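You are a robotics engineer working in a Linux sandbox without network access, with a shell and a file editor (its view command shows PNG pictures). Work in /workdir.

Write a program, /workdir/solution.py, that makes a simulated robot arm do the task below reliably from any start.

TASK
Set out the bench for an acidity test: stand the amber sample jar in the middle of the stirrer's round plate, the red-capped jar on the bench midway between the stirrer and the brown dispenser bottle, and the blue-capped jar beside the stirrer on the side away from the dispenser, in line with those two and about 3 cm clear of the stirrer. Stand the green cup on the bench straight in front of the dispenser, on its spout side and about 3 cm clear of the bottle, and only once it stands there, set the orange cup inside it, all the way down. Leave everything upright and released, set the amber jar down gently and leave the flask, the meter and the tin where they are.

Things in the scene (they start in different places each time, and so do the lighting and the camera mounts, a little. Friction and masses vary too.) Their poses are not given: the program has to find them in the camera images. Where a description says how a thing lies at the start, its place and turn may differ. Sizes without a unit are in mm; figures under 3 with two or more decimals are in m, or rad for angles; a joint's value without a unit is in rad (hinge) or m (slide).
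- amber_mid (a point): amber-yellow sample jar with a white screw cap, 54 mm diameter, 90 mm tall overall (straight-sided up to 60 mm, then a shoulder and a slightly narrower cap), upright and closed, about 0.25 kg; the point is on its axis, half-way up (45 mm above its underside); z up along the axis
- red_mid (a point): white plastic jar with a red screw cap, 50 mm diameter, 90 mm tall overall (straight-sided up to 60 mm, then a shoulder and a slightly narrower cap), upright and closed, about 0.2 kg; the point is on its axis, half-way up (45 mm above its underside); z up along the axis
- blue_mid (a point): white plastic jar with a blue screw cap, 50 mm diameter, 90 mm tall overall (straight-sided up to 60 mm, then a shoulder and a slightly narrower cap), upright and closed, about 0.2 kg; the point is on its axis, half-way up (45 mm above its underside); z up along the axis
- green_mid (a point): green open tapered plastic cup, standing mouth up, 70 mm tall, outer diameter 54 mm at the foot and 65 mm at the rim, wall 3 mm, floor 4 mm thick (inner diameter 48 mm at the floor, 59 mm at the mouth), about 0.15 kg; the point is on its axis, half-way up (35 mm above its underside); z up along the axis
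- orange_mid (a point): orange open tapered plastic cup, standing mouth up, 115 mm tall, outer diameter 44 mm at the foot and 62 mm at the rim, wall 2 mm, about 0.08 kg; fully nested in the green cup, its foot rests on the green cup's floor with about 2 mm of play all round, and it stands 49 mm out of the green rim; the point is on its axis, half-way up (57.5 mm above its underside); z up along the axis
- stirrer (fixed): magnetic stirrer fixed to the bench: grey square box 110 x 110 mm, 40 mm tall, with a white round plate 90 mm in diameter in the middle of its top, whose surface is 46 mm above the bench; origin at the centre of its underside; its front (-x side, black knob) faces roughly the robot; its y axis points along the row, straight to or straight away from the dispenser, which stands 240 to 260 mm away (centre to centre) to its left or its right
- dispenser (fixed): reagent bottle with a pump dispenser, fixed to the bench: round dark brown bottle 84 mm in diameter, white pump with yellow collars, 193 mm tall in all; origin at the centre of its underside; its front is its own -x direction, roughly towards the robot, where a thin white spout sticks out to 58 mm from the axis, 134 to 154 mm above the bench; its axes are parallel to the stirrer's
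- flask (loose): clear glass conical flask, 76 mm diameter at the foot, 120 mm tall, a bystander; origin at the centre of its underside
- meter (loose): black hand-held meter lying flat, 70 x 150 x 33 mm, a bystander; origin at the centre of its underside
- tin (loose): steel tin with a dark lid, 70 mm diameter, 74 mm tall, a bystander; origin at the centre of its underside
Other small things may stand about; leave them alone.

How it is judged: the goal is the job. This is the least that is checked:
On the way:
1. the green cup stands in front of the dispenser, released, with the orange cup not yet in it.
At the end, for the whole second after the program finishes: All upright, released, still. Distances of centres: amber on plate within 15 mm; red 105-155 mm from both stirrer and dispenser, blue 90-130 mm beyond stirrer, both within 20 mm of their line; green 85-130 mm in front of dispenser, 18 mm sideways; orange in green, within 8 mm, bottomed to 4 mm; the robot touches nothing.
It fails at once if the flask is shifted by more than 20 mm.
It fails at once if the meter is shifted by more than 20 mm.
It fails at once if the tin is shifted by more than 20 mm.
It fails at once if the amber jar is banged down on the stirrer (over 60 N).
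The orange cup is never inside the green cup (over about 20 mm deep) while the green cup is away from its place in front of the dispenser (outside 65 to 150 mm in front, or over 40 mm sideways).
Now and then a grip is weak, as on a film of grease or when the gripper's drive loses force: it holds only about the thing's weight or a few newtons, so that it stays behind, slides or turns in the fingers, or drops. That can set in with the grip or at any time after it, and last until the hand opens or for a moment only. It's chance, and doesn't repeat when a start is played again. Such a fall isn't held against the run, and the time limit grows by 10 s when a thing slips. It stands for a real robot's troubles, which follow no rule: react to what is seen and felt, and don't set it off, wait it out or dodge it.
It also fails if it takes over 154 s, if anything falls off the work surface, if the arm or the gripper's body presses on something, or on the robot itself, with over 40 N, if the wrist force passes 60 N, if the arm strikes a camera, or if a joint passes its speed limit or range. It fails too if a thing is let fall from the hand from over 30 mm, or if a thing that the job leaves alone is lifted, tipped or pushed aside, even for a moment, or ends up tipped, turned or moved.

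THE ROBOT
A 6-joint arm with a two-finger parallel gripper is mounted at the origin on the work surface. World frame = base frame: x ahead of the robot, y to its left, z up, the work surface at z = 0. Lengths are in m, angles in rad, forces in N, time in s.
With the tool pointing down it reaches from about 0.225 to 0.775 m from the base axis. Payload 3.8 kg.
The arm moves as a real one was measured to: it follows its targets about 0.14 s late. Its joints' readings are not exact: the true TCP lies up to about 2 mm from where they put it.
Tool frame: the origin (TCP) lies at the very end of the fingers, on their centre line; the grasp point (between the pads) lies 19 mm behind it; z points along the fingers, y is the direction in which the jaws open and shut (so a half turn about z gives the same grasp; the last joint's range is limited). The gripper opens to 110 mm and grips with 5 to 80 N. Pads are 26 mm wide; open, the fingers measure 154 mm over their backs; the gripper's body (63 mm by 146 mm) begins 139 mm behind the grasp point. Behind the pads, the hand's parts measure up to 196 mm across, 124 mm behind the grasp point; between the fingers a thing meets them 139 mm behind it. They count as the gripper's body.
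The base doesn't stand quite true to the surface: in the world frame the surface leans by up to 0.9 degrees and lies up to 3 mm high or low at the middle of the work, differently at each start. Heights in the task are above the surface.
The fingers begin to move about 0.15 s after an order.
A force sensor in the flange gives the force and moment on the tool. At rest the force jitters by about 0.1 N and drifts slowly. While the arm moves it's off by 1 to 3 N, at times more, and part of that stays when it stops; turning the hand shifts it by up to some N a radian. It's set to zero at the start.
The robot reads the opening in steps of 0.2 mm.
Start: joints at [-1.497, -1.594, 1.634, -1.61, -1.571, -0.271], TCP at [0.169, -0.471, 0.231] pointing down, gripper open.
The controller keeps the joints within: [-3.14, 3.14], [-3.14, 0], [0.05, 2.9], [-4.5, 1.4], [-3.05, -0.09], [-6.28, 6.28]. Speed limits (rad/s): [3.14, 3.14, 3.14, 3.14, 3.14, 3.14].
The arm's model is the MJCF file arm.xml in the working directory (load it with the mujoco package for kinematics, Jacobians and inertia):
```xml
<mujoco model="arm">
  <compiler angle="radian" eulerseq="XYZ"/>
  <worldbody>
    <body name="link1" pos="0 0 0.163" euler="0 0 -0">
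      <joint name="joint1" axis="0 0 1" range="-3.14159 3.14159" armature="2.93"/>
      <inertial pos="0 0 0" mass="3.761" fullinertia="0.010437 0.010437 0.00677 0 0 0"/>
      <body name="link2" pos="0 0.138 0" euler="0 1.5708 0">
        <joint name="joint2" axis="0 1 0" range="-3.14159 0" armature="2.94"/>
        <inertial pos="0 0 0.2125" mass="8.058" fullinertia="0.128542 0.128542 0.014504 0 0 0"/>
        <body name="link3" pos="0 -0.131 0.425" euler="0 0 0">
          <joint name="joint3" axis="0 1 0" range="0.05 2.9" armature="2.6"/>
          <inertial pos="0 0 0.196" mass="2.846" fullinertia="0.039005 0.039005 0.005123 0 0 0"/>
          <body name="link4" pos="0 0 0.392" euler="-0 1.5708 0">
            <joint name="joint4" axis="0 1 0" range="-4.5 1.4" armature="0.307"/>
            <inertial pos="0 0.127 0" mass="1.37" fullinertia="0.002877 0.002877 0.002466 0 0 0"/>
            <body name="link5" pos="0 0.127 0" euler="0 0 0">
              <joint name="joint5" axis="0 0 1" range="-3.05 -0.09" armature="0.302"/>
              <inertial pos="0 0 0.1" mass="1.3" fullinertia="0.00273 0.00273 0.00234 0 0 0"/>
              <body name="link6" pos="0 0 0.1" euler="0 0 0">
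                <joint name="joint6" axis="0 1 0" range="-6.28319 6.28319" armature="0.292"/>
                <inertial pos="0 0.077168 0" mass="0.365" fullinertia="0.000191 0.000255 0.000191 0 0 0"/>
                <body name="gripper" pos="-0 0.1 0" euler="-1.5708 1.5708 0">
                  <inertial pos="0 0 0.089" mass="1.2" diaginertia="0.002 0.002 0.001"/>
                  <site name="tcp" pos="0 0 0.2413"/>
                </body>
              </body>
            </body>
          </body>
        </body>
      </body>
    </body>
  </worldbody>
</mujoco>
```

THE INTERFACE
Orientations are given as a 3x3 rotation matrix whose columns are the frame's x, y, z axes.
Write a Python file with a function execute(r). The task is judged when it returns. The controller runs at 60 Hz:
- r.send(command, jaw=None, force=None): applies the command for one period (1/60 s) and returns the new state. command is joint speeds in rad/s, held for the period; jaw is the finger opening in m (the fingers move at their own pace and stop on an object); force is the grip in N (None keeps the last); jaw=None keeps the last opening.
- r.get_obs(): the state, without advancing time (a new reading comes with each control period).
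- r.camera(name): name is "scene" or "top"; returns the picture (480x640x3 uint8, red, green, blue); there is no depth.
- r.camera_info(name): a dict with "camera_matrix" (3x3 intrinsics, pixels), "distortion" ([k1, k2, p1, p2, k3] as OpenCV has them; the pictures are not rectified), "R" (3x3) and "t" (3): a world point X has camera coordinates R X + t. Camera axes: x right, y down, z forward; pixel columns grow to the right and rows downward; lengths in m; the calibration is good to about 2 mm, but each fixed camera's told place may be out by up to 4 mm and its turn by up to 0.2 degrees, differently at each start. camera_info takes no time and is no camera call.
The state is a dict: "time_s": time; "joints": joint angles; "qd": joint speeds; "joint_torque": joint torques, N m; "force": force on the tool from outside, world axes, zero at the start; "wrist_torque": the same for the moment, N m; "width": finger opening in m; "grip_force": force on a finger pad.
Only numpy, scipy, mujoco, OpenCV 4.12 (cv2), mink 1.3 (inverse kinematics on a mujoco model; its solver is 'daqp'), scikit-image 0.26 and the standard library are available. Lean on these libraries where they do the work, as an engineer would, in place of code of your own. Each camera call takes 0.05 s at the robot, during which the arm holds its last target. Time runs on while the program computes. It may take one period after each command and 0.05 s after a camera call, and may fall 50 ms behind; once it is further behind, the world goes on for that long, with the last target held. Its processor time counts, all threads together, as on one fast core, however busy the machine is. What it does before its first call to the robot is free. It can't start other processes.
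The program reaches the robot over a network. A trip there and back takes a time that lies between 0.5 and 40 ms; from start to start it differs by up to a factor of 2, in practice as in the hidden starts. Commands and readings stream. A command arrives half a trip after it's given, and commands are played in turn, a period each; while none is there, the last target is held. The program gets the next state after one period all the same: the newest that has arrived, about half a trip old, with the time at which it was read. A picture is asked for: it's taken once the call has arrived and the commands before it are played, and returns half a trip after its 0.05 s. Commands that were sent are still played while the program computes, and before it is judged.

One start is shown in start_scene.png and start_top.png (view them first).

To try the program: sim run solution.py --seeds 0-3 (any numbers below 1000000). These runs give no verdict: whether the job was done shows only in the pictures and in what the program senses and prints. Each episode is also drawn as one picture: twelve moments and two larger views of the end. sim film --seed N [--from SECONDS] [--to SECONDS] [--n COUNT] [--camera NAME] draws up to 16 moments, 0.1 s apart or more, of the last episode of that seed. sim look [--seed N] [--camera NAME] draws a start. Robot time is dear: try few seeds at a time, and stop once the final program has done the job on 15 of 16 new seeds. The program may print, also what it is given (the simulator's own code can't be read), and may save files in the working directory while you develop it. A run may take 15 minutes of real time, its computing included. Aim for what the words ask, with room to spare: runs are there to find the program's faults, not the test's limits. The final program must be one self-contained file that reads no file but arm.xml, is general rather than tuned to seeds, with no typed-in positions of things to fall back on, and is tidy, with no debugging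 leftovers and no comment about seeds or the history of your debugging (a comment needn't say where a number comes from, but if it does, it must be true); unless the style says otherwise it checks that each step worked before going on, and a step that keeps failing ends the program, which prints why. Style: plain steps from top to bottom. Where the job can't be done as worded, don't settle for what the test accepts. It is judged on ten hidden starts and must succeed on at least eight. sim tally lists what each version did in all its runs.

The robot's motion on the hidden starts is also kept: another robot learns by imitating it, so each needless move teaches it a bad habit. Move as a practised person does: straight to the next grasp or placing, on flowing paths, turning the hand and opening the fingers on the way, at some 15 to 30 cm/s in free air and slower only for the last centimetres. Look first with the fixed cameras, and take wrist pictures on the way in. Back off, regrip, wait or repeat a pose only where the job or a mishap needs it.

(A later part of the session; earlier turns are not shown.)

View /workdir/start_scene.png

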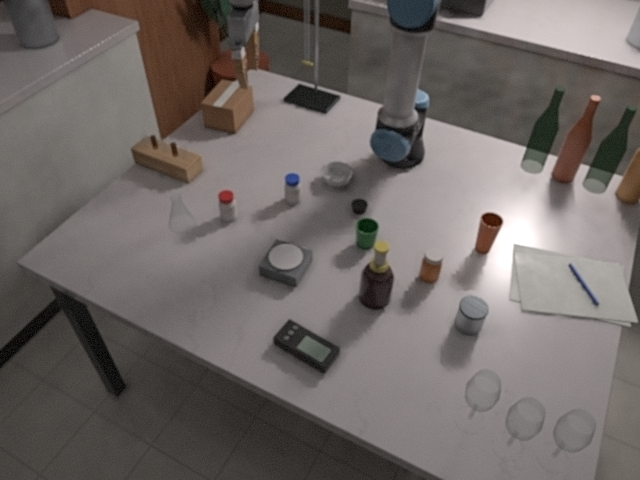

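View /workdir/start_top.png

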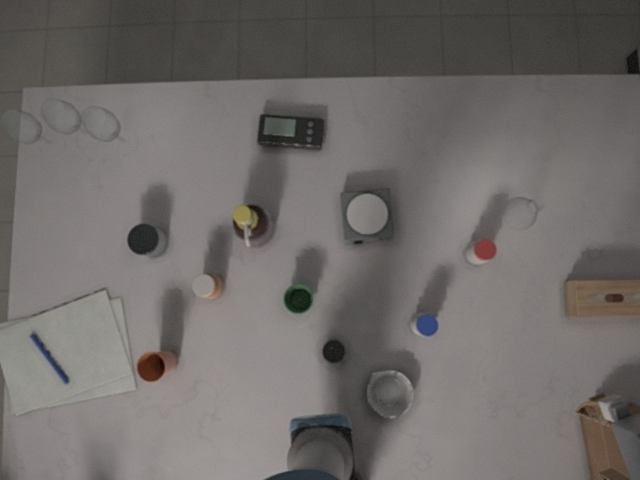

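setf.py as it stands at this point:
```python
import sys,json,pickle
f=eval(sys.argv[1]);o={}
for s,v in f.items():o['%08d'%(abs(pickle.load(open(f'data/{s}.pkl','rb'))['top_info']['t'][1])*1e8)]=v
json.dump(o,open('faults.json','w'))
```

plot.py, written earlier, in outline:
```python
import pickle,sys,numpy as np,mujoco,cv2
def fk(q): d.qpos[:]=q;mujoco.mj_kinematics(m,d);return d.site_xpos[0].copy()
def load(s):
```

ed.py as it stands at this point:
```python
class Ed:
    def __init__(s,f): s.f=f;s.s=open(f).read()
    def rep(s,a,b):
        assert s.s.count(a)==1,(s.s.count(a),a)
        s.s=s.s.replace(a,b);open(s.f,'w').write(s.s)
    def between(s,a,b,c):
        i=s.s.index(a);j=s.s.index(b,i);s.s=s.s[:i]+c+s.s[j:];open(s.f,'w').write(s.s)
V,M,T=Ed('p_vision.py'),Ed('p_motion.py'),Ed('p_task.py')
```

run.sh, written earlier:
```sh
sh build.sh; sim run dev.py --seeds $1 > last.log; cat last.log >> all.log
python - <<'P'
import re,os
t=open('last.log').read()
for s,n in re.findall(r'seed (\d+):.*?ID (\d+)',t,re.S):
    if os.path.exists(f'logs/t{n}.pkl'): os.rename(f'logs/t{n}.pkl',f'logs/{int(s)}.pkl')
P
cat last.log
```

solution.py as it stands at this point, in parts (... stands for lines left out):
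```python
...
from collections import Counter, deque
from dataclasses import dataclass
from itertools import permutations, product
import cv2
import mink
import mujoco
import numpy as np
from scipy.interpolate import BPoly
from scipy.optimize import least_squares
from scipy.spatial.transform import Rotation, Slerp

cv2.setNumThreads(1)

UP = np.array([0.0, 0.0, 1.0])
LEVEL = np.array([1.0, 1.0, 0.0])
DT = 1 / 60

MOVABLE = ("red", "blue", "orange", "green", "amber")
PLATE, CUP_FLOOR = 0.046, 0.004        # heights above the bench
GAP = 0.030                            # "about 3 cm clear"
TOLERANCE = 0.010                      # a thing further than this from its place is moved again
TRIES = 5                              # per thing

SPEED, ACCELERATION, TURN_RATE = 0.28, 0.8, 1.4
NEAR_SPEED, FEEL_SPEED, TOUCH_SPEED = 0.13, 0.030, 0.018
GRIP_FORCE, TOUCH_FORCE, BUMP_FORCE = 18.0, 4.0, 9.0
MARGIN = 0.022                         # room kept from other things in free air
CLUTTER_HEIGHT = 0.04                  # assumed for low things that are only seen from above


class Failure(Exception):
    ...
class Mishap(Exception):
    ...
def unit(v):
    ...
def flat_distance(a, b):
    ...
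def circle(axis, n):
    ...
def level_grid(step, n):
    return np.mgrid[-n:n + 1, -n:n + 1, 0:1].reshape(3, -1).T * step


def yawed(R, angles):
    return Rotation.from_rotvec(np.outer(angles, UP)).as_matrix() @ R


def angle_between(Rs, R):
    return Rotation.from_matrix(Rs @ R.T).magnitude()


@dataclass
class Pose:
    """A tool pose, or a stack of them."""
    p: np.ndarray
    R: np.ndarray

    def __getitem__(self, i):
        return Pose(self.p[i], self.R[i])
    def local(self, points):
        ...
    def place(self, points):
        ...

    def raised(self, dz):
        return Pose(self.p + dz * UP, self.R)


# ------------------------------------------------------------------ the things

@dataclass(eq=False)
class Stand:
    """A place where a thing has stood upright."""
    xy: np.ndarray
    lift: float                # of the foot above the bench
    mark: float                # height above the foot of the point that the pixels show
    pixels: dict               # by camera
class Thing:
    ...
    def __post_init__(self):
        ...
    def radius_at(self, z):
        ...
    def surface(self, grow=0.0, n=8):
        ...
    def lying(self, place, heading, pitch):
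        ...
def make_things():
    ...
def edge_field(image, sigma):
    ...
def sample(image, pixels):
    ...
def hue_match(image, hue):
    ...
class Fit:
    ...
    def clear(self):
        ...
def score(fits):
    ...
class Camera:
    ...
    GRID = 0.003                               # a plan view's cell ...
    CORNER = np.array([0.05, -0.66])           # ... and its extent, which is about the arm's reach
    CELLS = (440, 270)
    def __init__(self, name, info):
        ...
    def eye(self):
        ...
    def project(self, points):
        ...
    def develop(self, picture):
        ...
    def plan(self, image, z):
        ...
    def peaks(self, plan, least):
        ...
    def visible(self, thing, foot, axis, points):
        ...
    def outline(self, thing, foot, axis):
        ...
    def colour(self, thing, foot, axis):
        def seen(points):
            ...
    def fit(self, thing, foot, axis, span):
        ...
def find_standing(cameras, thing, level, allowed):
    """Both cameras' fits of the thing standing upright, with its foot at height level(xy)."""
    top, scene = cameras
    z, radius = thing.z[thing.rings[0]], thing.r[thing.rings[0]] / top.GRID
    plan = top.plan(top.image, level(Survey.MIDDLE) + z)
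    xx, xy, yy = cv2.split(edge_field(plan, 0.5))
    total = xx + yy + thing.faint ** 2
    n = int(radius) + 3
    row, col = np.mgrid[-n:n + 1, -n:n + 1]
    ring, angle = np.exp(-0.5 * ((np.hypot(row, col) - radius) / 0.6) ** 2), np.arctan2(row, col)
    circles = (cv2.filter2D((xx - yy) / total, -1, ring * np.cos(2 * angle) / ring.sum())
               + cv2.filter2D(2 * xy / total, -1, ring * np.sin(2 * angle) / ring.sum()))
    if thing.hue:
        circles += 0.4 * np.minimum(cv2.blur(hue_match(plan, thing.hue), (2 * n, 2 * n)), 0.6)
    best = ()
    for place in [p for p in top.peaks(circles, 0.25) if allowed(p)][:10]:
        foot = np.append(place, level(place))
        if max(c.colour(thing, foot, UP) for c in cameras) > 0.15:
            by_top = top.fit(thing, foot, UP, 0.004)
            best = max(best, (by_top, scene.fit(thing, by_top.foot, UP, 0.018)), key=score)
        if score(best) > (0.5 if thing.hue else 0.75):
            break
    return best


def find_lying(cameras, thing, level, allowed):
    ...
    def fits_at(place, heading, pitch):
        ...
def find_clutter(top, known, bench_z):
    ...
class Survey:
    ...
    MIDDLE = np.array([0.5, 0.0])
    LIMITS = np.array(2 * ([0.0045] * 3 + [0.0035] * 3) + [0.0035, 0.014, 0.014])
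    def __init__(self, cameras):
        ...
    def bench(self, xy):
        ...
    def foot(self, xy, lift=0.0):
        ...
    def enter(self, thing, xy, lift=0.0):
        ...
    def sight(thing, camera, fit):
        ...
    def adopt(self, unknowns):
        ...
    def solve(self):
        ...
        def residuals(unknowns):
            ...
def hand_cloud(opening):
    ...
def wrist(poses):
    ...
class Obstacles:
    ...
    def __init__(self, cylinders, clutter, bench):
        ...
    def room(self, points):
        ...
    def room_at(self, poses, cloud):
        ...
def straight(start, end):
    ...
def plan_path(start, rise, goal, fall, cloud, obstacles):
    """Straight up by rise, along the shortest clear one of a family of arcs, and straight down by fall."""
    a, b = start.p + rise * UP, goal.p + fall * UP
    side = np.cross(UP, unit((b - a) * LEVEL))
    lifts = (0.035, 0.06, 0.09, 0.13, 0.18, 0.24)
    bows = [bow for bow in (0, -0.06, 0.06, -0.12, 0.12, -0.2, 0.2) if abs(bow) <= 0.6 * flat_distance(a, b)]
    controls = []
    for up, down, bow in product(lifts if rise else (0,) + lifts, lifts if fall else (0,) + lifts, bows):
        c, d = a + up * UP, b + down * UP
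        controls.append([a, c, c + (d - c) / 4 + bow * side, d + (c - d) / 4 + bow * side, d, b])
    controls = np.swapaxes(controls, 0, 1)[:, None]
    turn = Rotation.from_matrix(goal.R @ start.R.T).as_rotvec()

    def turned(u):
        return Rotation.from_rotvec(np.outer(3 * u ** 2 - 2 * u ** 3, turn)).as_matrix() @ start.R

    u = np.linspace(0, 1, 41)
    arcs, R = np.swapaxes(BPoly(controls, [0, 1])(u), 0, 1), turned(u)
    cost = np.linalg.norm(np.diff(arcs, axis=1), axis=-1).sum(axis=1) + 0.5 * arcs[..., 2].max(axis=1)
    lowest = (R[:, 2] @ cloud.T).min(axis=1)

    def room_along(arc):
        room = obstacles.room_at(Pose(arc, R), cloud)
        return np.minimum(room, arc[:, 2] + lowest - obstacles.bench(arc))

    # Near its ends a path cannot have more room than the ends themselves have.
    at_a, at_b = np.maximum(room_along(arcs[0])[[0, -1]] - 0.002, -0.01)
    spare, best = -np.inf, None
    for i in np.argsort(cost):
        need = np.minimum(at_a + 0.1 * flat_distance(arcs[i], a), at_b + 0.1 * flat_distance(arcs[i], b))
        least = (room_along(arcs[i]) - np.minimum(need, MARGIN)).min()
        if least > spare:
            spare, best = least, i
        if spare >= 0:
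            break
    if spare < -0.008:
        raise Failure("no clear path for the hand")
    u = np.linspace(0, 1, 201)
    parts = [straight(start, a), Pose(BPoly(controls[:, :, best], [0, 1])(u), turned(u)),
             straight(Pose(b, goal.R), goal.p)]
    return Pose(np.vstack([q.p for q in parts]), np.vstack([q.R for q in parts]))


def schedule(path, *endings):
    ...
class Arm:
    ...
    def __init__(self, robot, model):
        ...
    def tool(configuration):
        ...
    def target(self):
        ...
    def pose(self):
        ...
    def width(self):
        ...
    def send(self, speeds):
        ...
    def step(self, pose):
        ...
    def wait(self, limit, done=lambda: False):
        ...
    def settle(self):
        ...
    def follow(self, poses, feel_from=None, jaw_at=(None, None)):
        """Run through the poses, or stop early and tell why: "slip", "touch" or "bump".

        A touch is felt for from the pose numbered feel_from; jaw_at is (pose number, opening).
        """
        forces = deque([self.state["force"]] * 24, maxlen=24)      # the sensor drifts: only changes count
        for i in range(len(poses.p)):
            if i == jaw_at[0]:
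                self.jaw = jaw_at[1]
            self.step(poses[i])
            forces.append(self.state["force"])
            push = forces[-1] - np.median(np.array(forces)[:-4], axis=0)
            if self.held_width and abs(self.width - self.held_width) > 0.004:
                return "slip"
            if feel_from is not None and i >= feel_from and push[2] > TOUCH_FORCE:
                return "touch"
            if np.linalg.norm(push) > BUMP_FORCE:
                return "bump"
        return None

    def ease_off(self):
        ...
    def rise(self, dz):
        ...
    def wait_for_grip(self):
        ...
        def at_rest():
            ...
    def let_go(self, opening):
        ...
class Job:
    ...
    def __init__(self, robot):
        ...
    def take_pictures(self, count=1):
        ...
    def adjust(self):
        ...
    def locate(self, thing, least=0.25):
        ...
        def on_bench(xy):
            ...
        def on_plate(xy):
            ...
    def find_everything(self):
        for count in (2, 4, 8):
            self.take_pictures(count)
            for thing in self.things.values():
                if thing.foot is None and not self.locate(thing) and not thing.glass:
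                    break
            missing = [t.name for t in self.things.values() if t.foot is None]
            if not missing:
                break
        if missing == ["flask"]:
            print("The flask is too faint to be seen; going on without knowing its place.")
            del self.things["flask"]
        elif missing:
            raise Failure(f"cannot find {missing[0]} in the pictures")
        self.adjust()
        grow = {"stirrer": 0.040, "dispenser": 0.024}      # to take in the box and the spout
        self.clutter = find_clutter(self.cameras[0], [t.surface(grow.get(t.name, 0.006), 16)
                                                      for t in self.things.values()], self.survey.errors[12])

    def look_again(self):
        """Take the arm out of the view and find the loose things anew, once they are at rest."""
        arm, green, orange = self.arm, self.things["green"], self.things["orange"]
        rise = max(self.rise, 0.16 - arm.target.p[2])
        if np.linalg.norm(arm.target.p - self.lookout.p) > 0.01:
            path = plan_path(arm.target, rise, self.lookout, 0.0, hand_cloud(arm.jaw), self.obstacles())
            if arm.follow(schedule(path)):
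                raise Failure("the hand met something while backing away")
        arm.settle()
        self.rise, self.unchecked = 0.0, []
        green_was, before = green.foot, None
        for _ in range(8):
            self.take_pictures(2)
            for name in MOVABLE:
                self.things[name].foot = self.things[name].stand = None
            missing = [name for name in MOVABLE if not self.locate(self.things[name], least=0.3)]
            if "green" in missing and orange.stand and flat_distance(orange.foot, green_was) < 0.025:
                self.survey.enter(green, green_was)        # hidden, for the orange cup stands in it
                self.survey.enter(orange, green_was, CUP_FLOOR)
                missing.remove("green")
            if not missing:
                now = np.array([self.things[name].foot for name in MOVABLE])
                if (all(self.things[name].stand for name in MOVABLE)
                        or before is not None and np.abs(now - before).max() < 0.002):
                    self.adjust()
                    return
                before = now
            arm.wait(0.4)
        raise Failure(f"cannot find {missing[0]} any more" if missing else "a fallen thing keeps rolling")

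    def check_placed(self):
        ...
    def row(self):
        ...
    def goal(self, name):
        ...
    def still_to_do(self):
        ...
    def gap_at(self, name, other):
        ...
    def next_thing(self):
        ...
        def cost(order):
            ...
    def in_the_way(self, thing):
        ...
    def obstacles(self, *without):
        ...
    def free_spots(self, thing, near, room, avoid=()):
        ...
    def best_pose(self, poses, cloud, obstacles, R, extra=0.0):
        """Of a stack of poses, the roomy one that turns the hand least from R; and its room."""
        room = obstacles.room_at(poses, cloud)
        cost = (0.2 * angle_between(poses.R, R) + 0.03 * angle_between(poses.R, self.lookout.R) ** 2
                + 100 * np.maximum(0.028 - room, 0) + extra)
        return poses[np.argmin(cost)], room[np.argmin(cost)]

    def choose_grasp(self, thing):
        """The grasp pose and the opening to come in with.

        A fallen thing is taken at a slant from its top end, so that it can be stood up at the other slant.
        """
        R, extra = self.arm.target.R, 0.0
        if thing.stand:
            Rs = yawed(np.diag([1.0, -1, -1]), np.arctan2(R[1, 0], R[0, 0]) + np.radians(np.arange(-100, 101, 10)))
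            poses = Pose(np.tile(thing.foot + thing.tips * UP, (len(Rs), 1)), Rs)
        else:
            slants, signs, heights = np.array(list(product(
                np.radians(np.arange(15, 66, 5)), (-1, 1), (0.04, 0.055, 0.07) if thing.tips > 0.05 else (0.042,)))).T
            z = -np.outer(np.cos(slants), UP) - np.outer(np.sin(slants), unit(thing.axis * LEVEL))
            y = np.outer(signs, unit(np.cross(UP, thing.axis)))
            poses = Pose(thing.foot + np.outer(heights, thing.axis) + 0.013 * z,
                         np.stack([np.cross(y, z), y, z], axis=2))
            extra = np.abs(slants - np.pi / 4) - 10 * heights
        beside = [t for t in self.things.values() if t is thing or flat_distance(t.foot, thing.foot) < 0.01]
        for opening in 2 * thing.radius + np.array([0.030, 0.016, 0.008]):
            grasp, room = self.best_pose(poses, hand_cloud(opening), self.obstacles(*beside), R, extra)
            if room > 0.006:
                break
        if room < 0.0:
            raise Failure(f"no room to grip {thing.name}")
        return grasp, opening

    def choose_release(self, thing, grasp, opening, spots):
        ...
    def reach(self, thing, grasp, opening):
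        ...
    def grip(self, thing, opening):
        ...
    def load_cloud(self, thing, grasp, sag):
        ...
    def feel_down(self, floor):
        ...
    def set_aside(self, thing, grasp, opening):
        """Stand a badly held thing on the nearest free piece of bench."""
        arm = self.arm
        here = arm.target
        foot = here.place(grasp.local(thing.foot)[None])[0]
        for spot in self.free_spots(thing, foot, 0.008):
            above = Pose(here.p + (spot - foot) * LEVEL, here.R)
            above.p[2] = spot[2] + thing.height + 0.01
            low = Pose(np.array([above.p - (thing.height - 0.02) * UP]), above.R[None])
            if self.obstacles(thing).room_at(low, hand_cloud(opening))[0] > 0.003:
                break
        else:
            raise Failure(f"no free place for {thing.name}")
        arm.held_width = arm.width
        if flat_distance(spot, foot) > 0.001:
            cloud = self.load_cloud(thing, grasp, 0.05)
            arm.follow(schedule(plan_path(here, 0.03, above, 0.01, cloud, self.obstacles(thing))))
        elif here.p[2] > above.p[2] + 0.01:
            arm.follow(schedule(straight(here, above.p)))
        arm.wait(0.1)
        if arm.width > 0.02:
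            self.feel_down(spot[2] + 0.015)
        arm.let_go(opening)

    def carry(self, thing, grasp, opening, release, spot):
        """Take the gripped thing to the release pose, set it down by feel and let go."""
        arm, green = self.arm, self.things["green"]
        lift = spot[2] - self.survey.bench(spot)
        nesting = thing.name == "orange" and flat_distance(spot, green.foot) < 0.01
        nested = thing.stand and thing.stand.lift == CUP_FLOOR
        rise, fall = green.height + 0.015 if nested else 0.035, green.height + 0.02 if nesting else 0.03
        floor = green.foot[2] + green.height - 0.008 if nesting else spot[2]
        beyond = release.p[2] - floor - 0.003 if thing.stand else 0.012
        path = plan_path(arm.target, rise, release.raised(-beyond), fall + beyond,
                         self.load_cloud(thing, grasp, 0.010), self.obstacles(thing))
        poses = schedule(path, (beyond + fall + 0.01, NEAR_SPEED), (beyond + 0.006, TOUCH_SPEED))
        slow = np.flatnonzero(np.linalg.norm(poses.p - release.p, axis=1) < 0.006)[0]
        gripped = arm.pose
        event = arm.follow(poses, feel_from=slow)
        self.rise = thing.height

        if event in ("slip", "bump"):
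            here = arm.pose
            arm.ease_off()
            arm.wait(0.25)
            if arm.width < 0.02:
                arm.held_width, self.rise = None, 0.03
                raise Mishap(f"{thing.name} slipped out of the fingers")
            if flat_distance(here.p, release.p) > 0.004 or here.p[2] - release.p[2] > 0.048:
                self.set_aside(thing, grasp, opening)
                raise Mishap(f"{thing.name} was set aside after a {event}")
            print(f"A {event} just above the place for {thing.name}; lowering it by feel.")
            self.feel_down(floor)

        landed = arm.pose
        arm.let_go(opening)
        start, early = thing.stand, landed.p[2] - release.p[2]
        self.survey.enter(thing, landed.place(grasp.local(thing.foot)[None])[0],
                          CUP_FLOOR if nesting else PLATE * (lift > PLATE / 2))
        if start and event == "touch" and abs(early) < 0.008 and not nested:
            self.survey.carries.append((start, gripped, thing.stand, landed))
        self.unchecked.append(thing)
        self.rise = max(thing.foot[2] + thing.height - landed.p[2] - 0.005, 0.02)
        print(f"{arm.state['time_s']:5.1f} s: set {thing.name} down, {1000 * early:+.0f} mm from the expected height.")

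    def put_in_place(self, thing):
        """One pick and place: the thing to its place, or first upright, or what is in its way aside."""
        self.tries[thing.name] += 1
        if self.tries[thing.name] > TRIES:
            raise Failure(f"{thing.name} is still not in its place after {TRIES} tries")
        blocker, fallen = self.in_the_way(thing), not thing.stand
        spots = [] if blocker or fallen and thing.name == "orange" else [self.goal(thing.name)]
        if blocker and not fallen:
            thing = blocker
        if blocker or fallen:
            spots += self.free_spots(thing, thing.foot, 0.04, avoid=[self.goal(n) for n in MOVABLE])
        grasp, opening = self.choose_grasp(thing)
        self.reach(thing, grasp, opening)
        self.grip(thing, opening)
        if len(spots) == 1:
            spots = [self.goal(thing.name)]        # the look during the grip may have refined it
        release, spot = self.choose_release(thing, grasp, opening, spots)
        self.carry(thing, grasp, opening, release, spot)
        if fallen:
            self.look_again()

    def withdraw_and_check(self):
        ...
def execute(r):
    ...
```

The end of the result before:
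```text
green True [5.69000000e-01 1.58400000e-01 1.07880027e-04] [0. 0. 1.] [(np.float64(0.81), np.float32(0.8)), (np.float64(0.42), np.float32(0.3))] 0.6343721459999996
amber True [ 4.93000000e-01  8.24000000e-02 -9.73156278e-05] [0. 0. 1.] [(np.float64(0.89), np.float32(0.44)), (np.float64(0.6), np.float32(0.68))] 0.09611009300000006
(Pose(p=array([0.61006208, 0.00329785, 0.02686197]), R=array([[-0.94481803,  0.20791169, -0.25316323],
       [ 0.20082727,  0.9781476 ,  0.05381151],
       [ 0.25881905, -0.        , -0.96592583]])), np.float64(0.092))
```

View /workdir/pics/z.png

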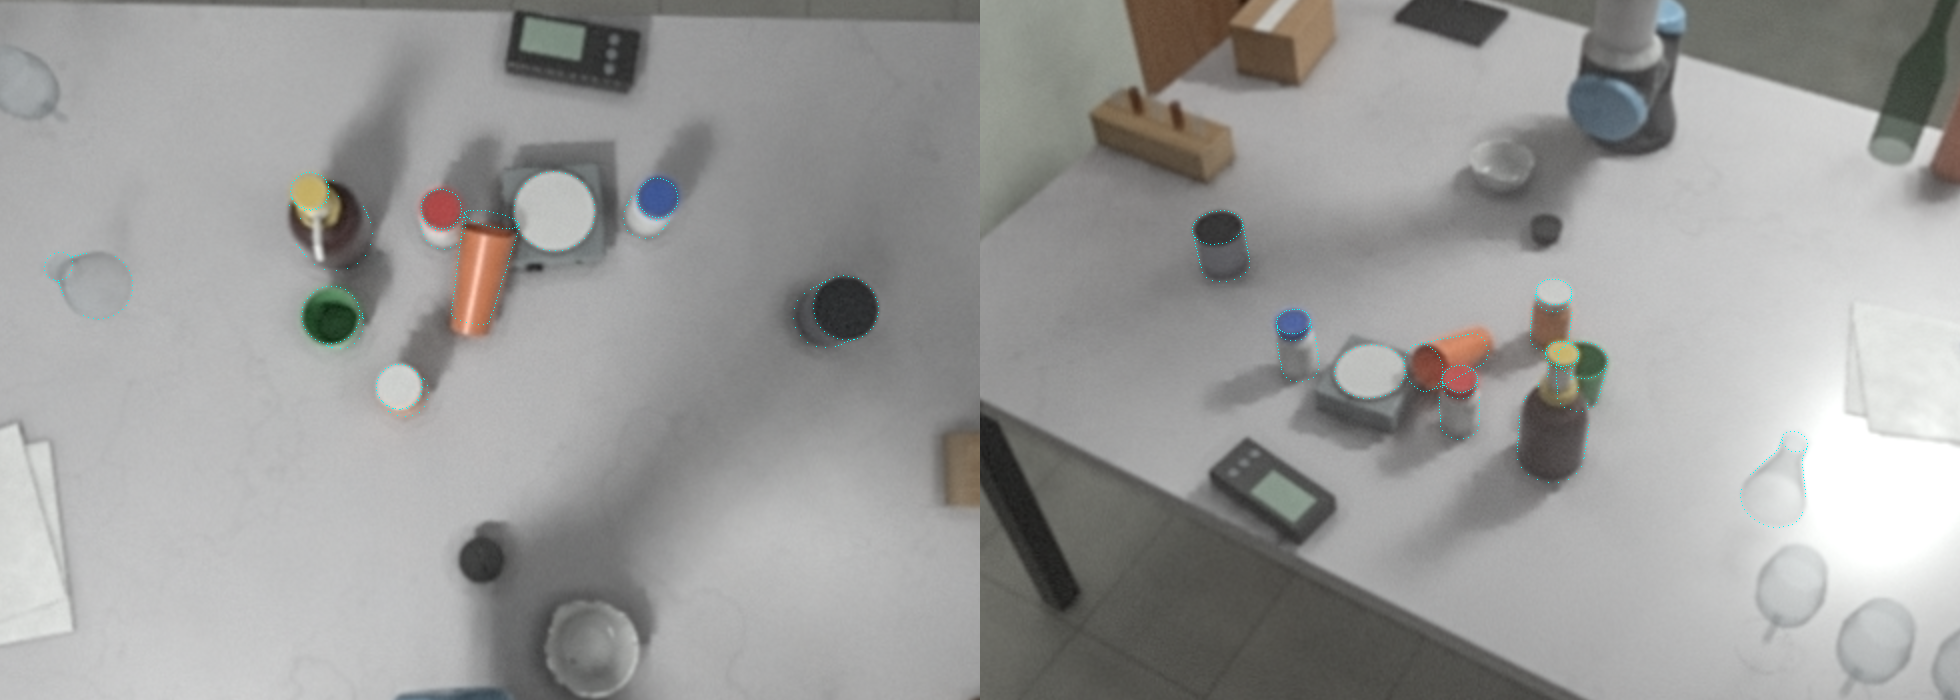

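```bash
cd /workdir; python setf.py "{15:['knock',[['red',135]],0.09],16:['knock',[['orange',20],['green',-90]],0.09],17:['drop',3,70,20],18:['drop',5,70,20]}"; sh run.sh 15-18
```

```text
seed 15: ran (44.78 s, 2.52 s of it while the program computed)
  peaks (forces smoothed over 0.04 s; joint_speed as a share of its limit): {'wrist_N': 17.79, 'joint_speed': 0.65}
  printed:
    AFTER KNOCK [('red', array([0.427, 0.036, 0.026]), array([-0.84,  0.53,  0.1 ]))]
     16.6 s: set red down, -0 mm from the expected height.
     25.5 s: set green down, -0 mm from the expected height.
     30.8 s: set blue down, +1 mm from the expected height.
     35.5 s: set amber down, +1 mm from the expected height.
     42.3 s: set orange down, +1 mm from the expected height.
    Done: everything stands in its place.
    ID 56985261
seed 16: stopped at 17.28 s: the arm or the gripper's body pressed on something with over 40 N (17.28 s, 3.73 s of it while the program computed)
  peaks (forces smoothed over 0.04 s; joint_speed as a share of its limit): {'wrist_N': 49.05, 'joint_speed': 0.7}
  printed:
    AFTER KNOCK [('orange', array([ 0.396, -0.237,  0.023]), array([0.94, 0.34, 0.08])), ('green', array([ 0.426,  0.186, -0.001]), array([0., 0., 1.]))]
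    ID 59347657
seed 17: ran (70.1 s, 7.69 s of it while the program computed)
  peaks (forces smoothed over 0.04 s; joint_speed as a share of its limit): {'wrist_N': 19.08, 'joint_speed': 0.69}
  printed:
      6.0 s: set green down, +1 mm from the expected height.
     12.1 s: set orange down, +1 mm from the expected height.
    INJECT 15.1917
    Looking again: blue slipped out of the fingers.
     32.4 s: set blue down, +2 mm from the expected height.
    Looking again: amber was set aside after a slip.
     57.6 s: set amber down, +2 mm from the expected height.
     62.0 s: set blue down, +0 mm from the expected height.
     67.4 s: set red down, +1 mm from the expected height.
    Done: everything stands in its place.
    ID 57305738
seed 18: ran (42.66 s, 3.1 s of it while the program computed)
  peaks (forces smoothed over 0.04 s; joint_speed as a share of its limit): {'wrist_N': 16.3, 'joint_speed': 0.44}
  printed:
      6.0 s: set blue down, +0 mm from the expected height.
     11.3 s: set red down, +1 mm from the expected height.
     15.8 s: set green down, -0 mm from the expected height.
     21.5 s: set orange down, +0 mm from the expected height.
    INJECT 24.925
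    Looking again: amber slipped out of the fingers.
     37.3 s: set amber down, +3 mm from the expected height.
    Done: everything stands in its place.
    ID 56178485
seed 15 drawn, picture: /workdir/pics/film_61_15.png
seed 16 drawn, picture: /workdir/pics/film_61_16.png
seed 17 drawn, picture: /workdir/pics/film_61_17.png
seed 18 drawn, picture: /workdir/pics/film_61_18.png
4 run
```

```bash
cd /workdir; sim film --seed 16 --from 14 --to 17.3 --n 8; sim film --seed 17 --from 24 --to 58 --n 16; cp pics/part_2_16.png pics/a.png; cp pics/part_3_17.png pics/b.png; python plot.py 17 34 46
```

View /workdir/pics/film_61_16.png

View /workdir/pics/b.png

View /workdir/pics/z.png

```text
picture: /workdir/pics/part_2_16.png
picture: /workdir/pics/part_3_17.png
```

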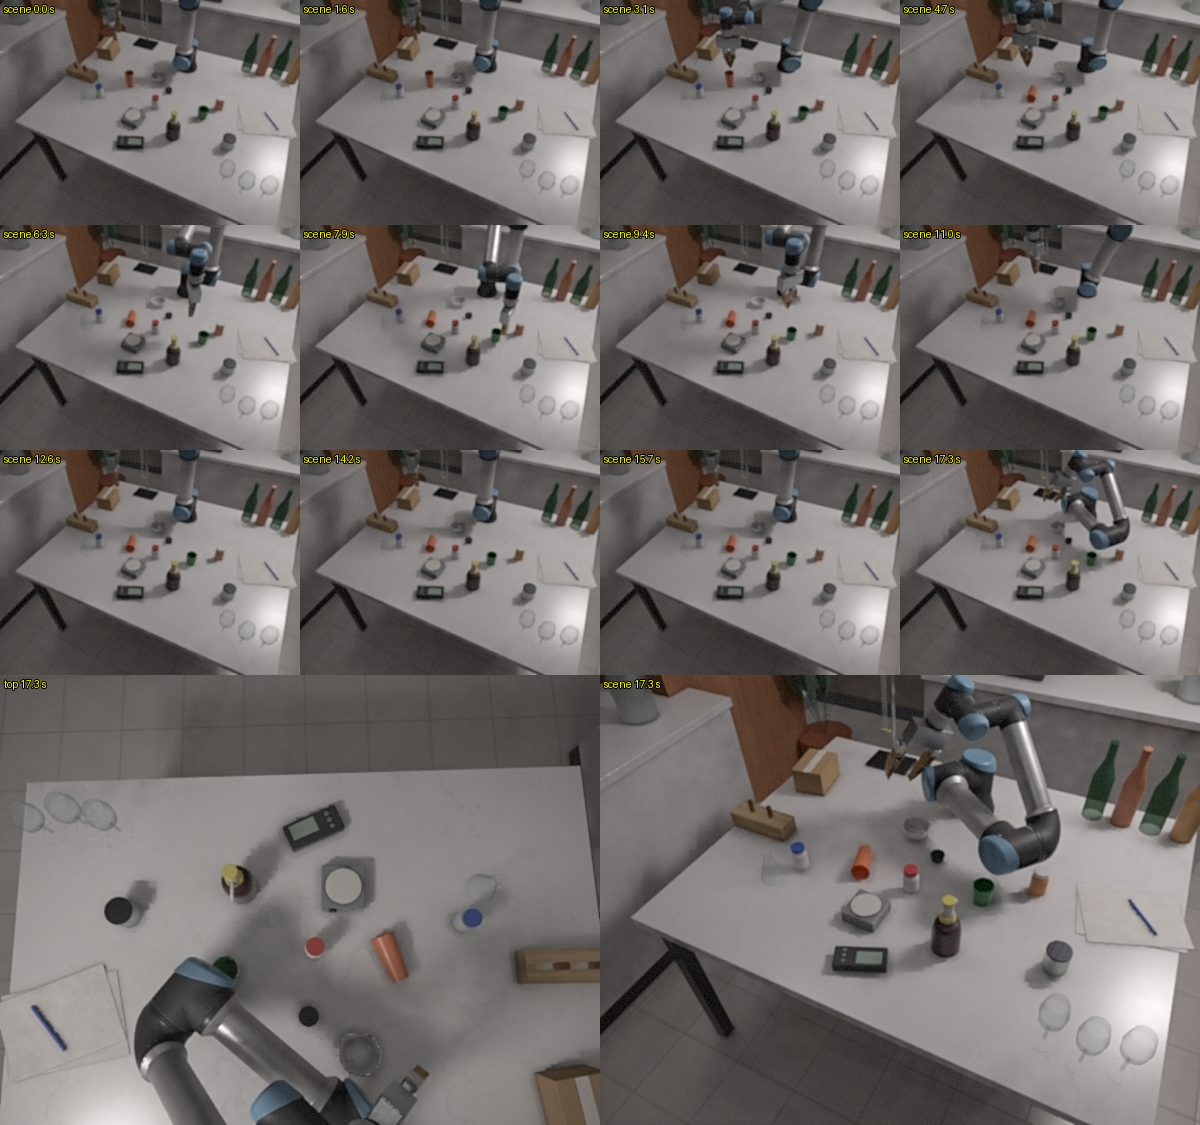

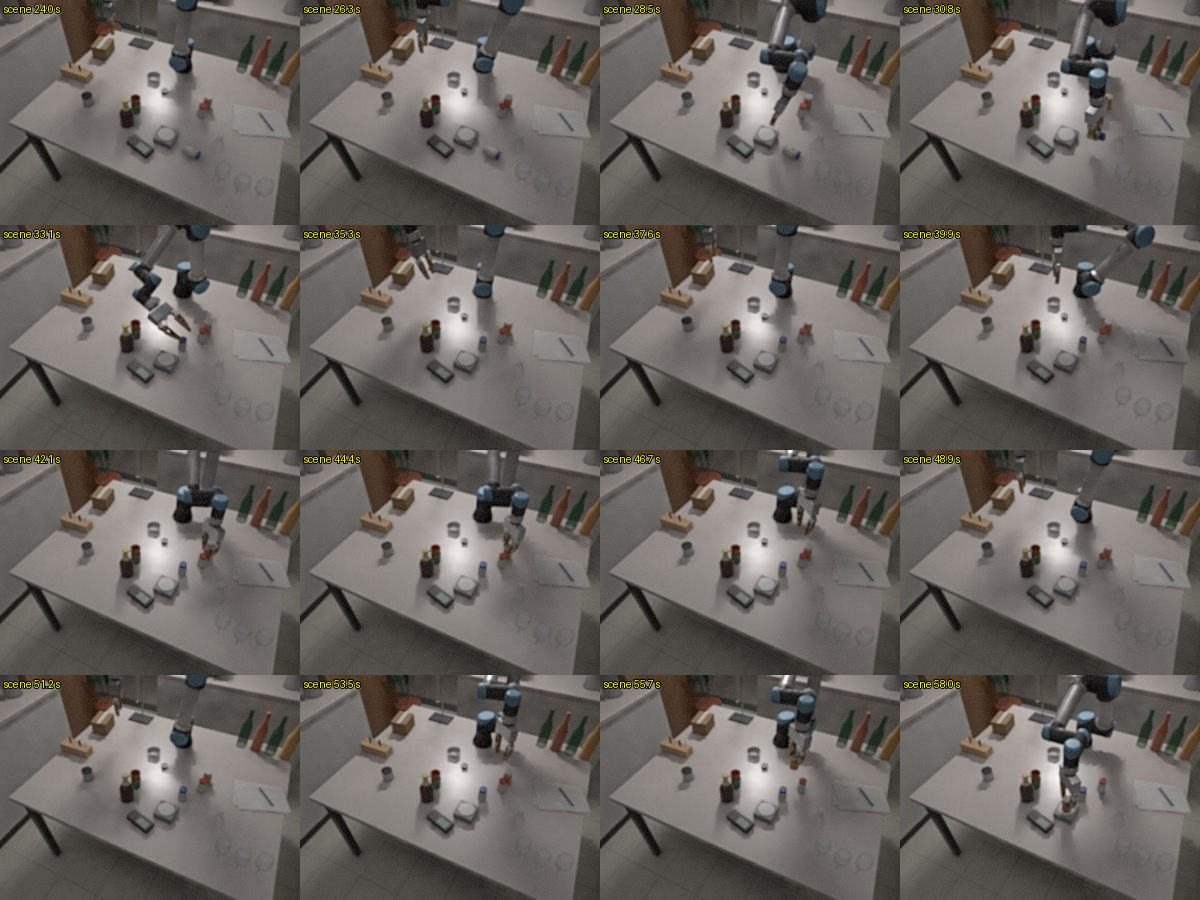

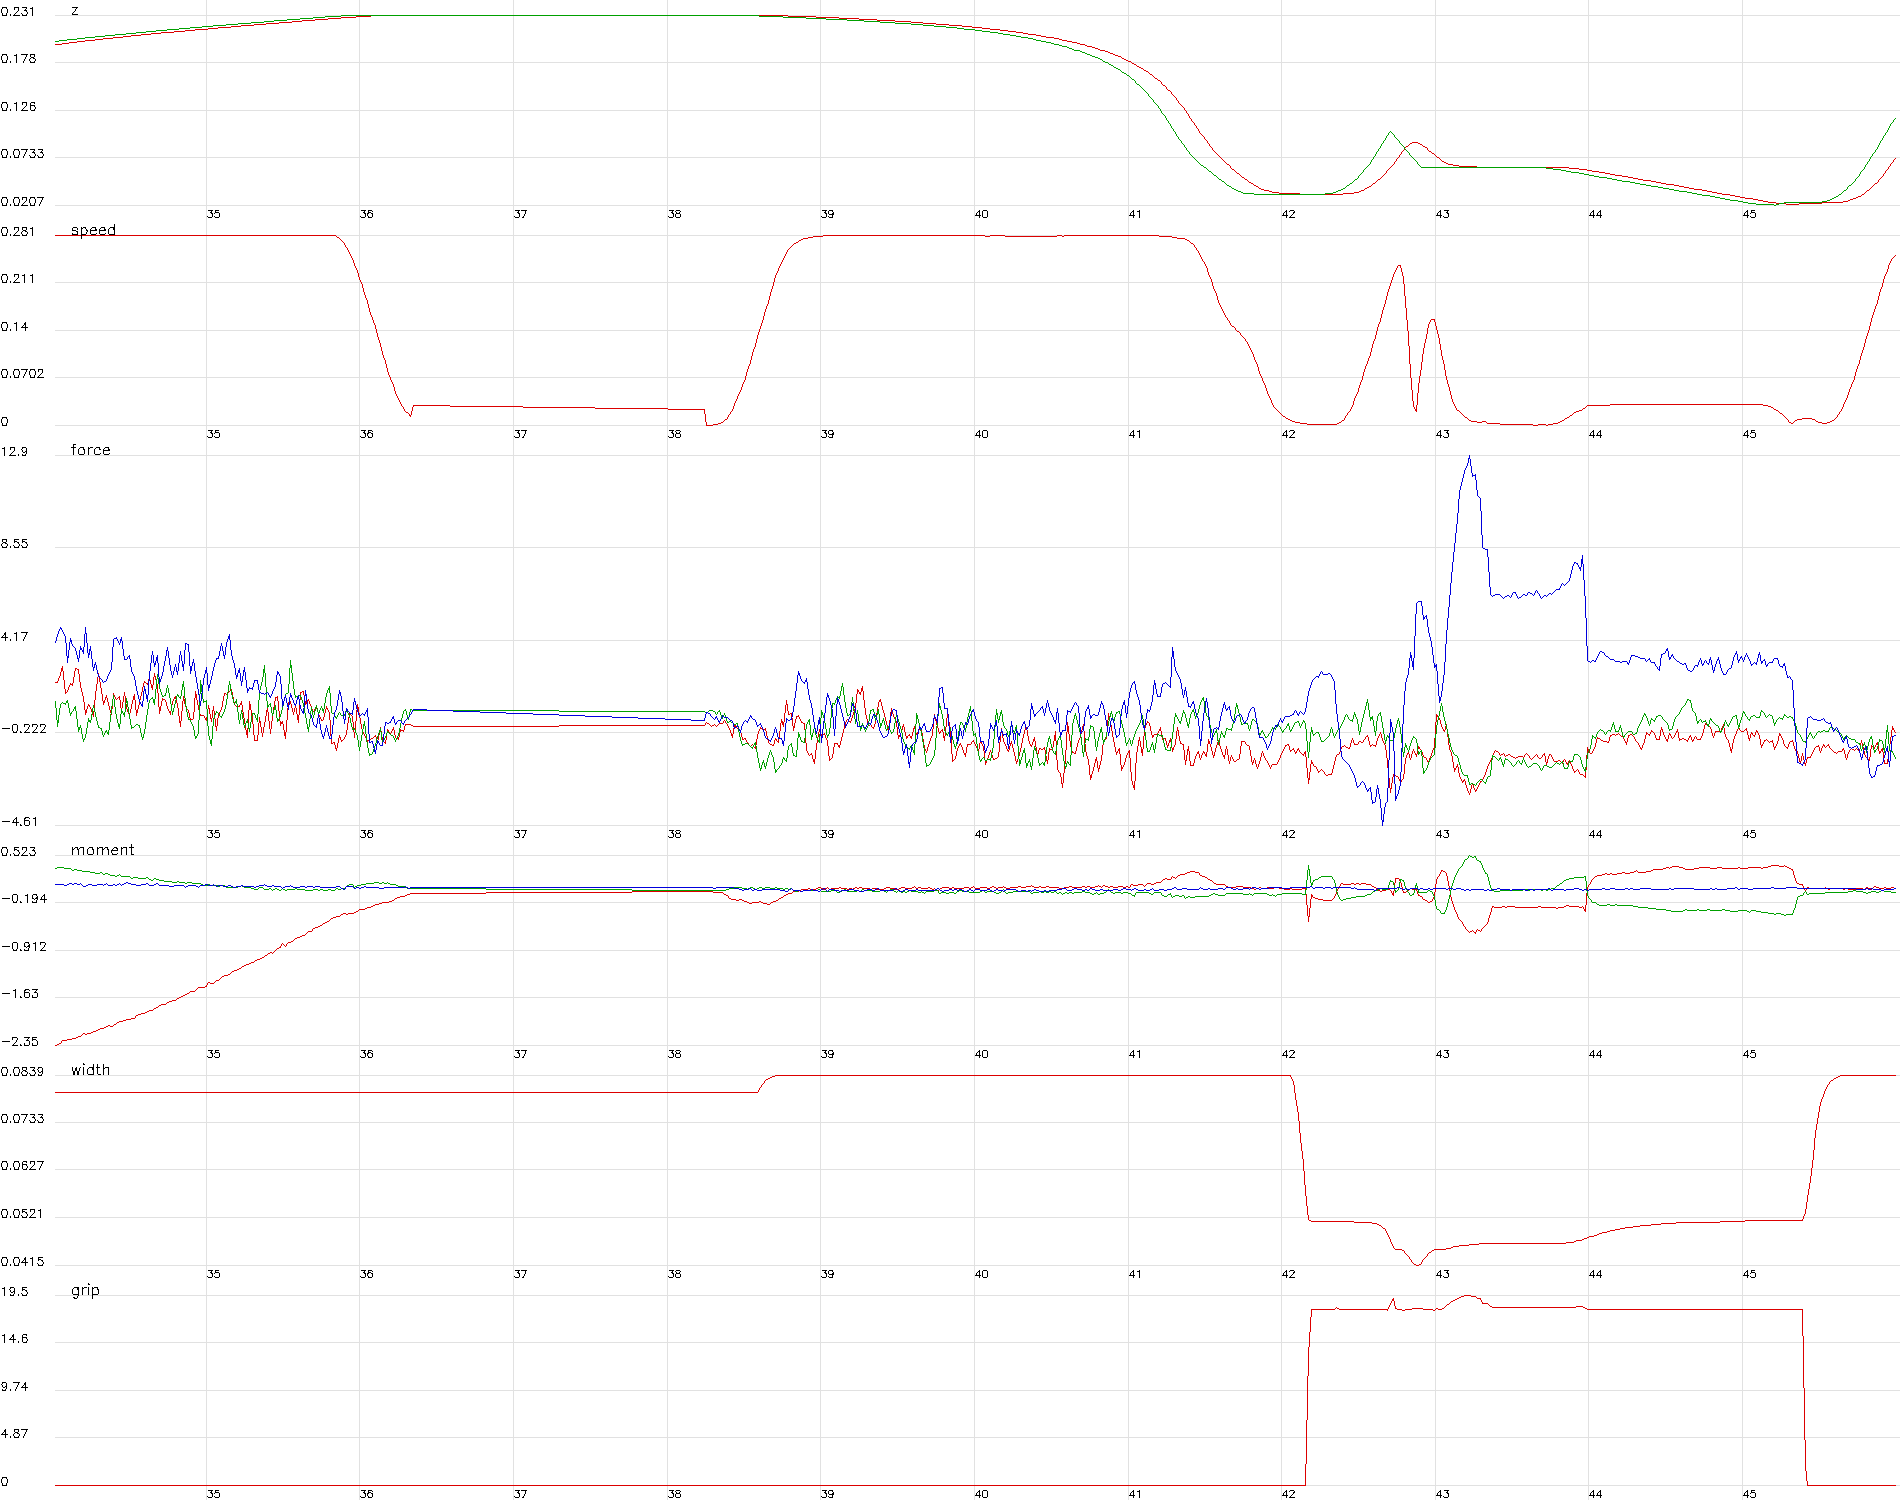

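```bash
cd /workdir; python - <<'E'
import pickle,numpy as np
from plot import *
np.set_printoptions(precision=2,suppress=True,linewidth=200)
log,pics,info=pickle.load(open('logs/16.pkl','rb'))
qa=log[0][2]['joints']+np.cumsum([l[0] for l in log],0)/60
for i in range(len(log)-100,len(log),3):print(round(log[i][2]['time_s'],2),log[i][0],qa[i],fk(qa[i]))
E
```

```text
13.82 [0. 0. 0. 0. 0. 0.] [-1.5  -1.59  1.63 -1.61 -1.57  6.01] [ 0.17 -0.47  0.23]
13.88 [0. 0. 0. 0. 0. 0.] [-1.5  -1.59  1.63 -1.61 -1.57  6.01] [ 0.17 -0.47  0.23]
15.72 [ 0.   -0.    0.   -0.   -0.    0.01] [-1.5  -1.59  1.63 -1.61 -1.57  6.01] [ 0.17 -0.47  0.23]
15.77 [ 0.04 -0.04  0.06 -0.06 -0.02  0.12] [-1.5  -1.6   1.64 -1.61 -1.57  6.02] [ 0.17 -0.47  0.23]
15.82 [ 0.13 -0.12  0.19 -0.18 -0.07  0.36] [-1.49 -1.6   1.64 -1.62 -1.57  6.03] [ 0.17 -0.47  0.23]
15.87 [ 0.23 -0.2   0.32 -0.31 -0.12  0.62] [-1.48 -1.61  1.66 -1.63 -1.58  6.06] [ 0.17 -0.47  0.23]
15.92 [ 0.34 -0.27  0.44 -0.42 -0.18  0.88] [-1.47 -1.62  1.68 -1.65 -1.59  6.1 ] [ 0.18 -0.46  0.23]
15.97 [ 0.47 -0.32  0.53 -0.52 -0.26  1.14] [-1.44 -1.64  1.7  -1.68 -1.6   6.15] [ 0.18 -0.46  0.22]
16.02 [ 0.6  -0.35  0.61 -0.6  -0.35  1.41] [-1.42 -1.65  1.73 -1.71 -1.61  6.21] [ 0.19 -0.45  0.22]
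16.07 [-0.08 -0.66  0.93 -0.72  0.23  0.04] [-1.4  -1.68  1.77 -1.74 -1.62  6.25] [ 0.2  -0.44  0.22]
16.12 [-0.13 -0.73  1.   -0.76  0.28  0.  ] [-1.41 -1.71  1.82 -1.78 -1.6   6.25] [ 0.2  -0.44  0.21]
16.17 [-0.16 -0.74  1.   -0.73  0.3   0.  ] [-1.42 -1.75  1.87 -1.81 -1.59  6.25] [ 0.2  -0.43  0.21]
16.22 [-0.18 -0.76  0.99 -0.7   0.31  0.  ] [-1.42 -1.79  1.92 -1.85 -1.57  6.25] [ 0.2  -0.42  0.2 ]
16.27 [-0.21 -0.77  0.98 -0.66  0.33  0.  ] [-1.43 -1.83  1.97 -1.88 -1.56  6.25] [ 0.2  -0.41  0.2 ]
16.32 [-0.25 -0.8   0.98 -0.62  0.35  0.  ] [-1.45 -1.87  2.02 -1.91 -1.54  6.25] [ 0.2  -0.41  0.2 ]
16.37 [-0.3  -0.85  0.98 -0.57  0.38  0.  ] [-1.46 -1.91  2.07 -1.94 -1.52  6.25] [ 0.2  -0.4   0.19]
16.42 [-0.36 -0.91  1.   -0.51  0.41  0.  ] [-1.48 -1.95  2.12 -1.97 -1.5   6.25] [ 0.19 -0.39  0.19]
16.47 [-0.44 -1.01  1.02 -0.44  0.46  0.  ] [-1.5  -2.    2.17 -1.99 -1.48  6.25] [ 0.19 -0.38  0.18]
16.52 [-0.54 -1.14  1.06 -0.34  0.52 -0.  ] [-1.52 -2.06  2.22 -2.01 -1.46  6.25] [ 0.19 -0.37  0.18]
16.57 [-0.69 -1.35  1.12 -0.18  0.6   0.  ] [-1.55 -2.12  2.27 -2.02 -1.43  6.25] [ 0.19 -0.36  0.17]
16.62 [-0.9  -1.7   1.2   0.07  0.72  0.  ] [-1.6  -2.2   2.33 -2.03 -1.39  6.25] [ 0.19 -0.34  0.17]
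16.67 [-1.22 -2.2   1.26  0.52  0.88  0.  ] [-1.65 -2.3   2.39 -2.01 -1.35  6.25] [ 0.18 -0.33  0.16]
16.72 [-1.33 -2.2   0.99  1.01  0.89 -0.  ] [-1.72 -2.41  2.45 -1.97 -1.31  6.25] [ 0.18 -0.31  0.16]
16.77 [-1.38 -2.2   0.71  1.48  0.84  0.  ] [-1.78 -2.52  2.49 -1.9  -1.27  6.25] [ 0.18 -0.3   0.15]
16.82 [-1.43 -2.2   0.38  1.97  0.76  0.  ] [-1.86 -2.63  2.51 -1.81 -1.23  6.25] [ 0.18 -0.29  0.15]
16.87 [-1.44 -2.2   0.16  2.2   0.67 -0.  ] [-1.93 -2.74  2.52 -1.7  -1.19  6.25] [ 0.18 -0.27  0.15]
16.92 [-1.38 -2.2   0.01  2.2   0.53  0.  ] [-2.   -2.85  2.53 -1.59 -1.16  6.25] [ 0.18 -0.26  0.15]
16.97 [-1.33 -2.2  -0.17  2.2   0.4   0.  ] [-2.07 -2.96  2.52 -1.48 -1.14  6.25] [ 0.18 -0.25  0.15]
17.02 [-1.33 -2.2  -0.4   2.2   0.28 -0.  ] [-2.13 -3.07  2.51 -1.37 -1.12  6.25] [ 0.18 -0.24  0.15]
17.07 [-1.25 -0.01 -1.25  2.2   0.05  0.  ] [-2.2  -3.11  2.45 -1.26 -1.12  6.25] [ 0.18 -0.23  0.16]
17.12 [-1.27 -0.   -1.39  2.2  -0.1  -0.  ] [-2.26 -3.11  2.39 -1.15 -1.12  6.25] [ 0.18 -0.22  0.17]
17.17 [-1.38 -0.   -1.58  2.2  -0.22  0.  ] [-2.32 -3.11  2.31 -1.04 -1.13  6.25] [ 0.18 -0.21  0.19]
17.22 [-1.52  0.   -1.84  2.2  -0.36  0.  ] [-2.4  -3.11  2.22 -0.93 -1.15  6.25] [ 0.19 -0.2   0.2 ]
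17.27 [-1.67  0.   -2.2   2.2  -0.49 -0.  ] [-2.48 -3.11  2.12 -0.82 -1.17  6.25] [ 0.19 -0.19  0.22]
```

```bash
cd /workdir; python - <<'E'
import mujoco,numpy as np
m=mujoco.MjModel.from_xml_path('arm.xml');d=mujoco.MjData(m);d.qpos[:]=[0,-1.594,1.634,-1.61,-1.571,0];mujoco.mj_kinematics(m,d);print(d.site_xmat[0].reshape(3,3).round(2))
from ed import *
V.rep("DT = 1 / 60\n","NEUTRAL = np.diag([NN])    # the hand pointing down, with joints 1 and 6 at zero\nDT = 1 / 60\n")
V.between("def angle_between","@dataclass\nclass Pose",'''def winding(R):
    """The turn from NEUTRAL as a rotation vector. Going straight between these never winds the wrist up."""
    return Rotation.from_matrix(R @ NEUTRAL.T).as_rotvec()


''')
M.between("    turn = Rotation.from_matrix(goal.R","    u = np.linspace(0, 1, 41)",'''    first, last = winding(start.R), winding(goal.R)

    def turned(u):
        return Rotation.from_rotvec(first + np.outer(3 * u ** 2 - 2 * u ** 3, last - first)).as_matrix() @ NEUTRAL

''')
M.rep('''            self.step(poses[i])
''','''            self.step(poses[i])
            if np.linalg.norm(self.task.compute_error(self.aim)) > 0.03:
                raise Failure("the arm cannot follow the planned path")
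''')
T.between("        cost = (0.2 * angle_between","        return poses[np.argmin",'''        turns = winding(poses.R)
        wound = np.linalg.norm(turns, axis=1)
        cost = (0.2 * np.linalg.norm(turns - winding(R), axis=1) + 0.03 * wound ** 2 + 100 * (wound > 2.9)
                + 100 * np.maximum(0.028 - room, 0) + extra)
''')
T.rep("Rs = yawed(np.diag([1.0, -1, -1]), np.arctan2(R[1, 0], R[0, 0]) + np.radians(np.arange(-100, 101, 10)))","Rs = yawed(NEUTRAL, winding(R)[2] + np.radians(np.arange(-100, 101, 10)))")
T.between("            missing = [name for name in MOVABLE if not self.locate","            if not missing:\n                now",'''            missing = []
            for thing in (self.things[name] for name in MOVABLE):
                if thing is green and orange.stand and flat_distance(orange.foot, green_was) < 0.025:
                    # The orange cup stands in it and hides it. Up to 9 mm may be the orange one leaning.
                    place = green_was if flat_distance(orange.foot, green_was) < 0.009 else orange.foot
                    self.survey.enter(green, place)
                    self.survey.enter(orange, place, CUP_FLOOR)
                elif not self.locate(thing, least=0.3):
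                    missing.append(thing.name)
''')
T.rep('''            self.feel_down(spot[2] + 0.015)
        arm.let_go(opening)
''','''            self.feel_down(spot[2] + 0.015)
        arm.let_go(opening)
        self.survey.enter(thing, spot)
        self.unchecked.append(thing)
''')
T.rep('''                raise Mishap(f"{thing.name} was set aside after a {event}")
''','''                if event == "bump":
                    raise Mishap(f"{thing.name} met something on its way and was set aside")
                print(f"{thing.name} slid in the fingers and was set down for a fresh grip.")
                self.rise = thing.height - 0.02
                self.withdraw_and_check()
                return
''')
T.rep('''        if fallen:
            self.look_again()
''','''        if fallen:
            self.withdraw_and_check()
''')
T.rep('print(f"{thing.name} slid in the fingers and was set down for a fresh grip.")','print(f"Slip: {thing.name} slid in the fingers and was set down for a fresh grip.")')
V.rep("0.13, 0.030, 0.018","0.13, 0.025, 0.014")
V.rep("if score(best) > (0.5 if thing.hue else 0.75)","if score(best) > (0.55 if thing.hue else 0.75)")
E
```

```text
[[-1.  0. -0.]
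 [ 0.  1. -0.]
 [ 0. -0. -1.]]
```

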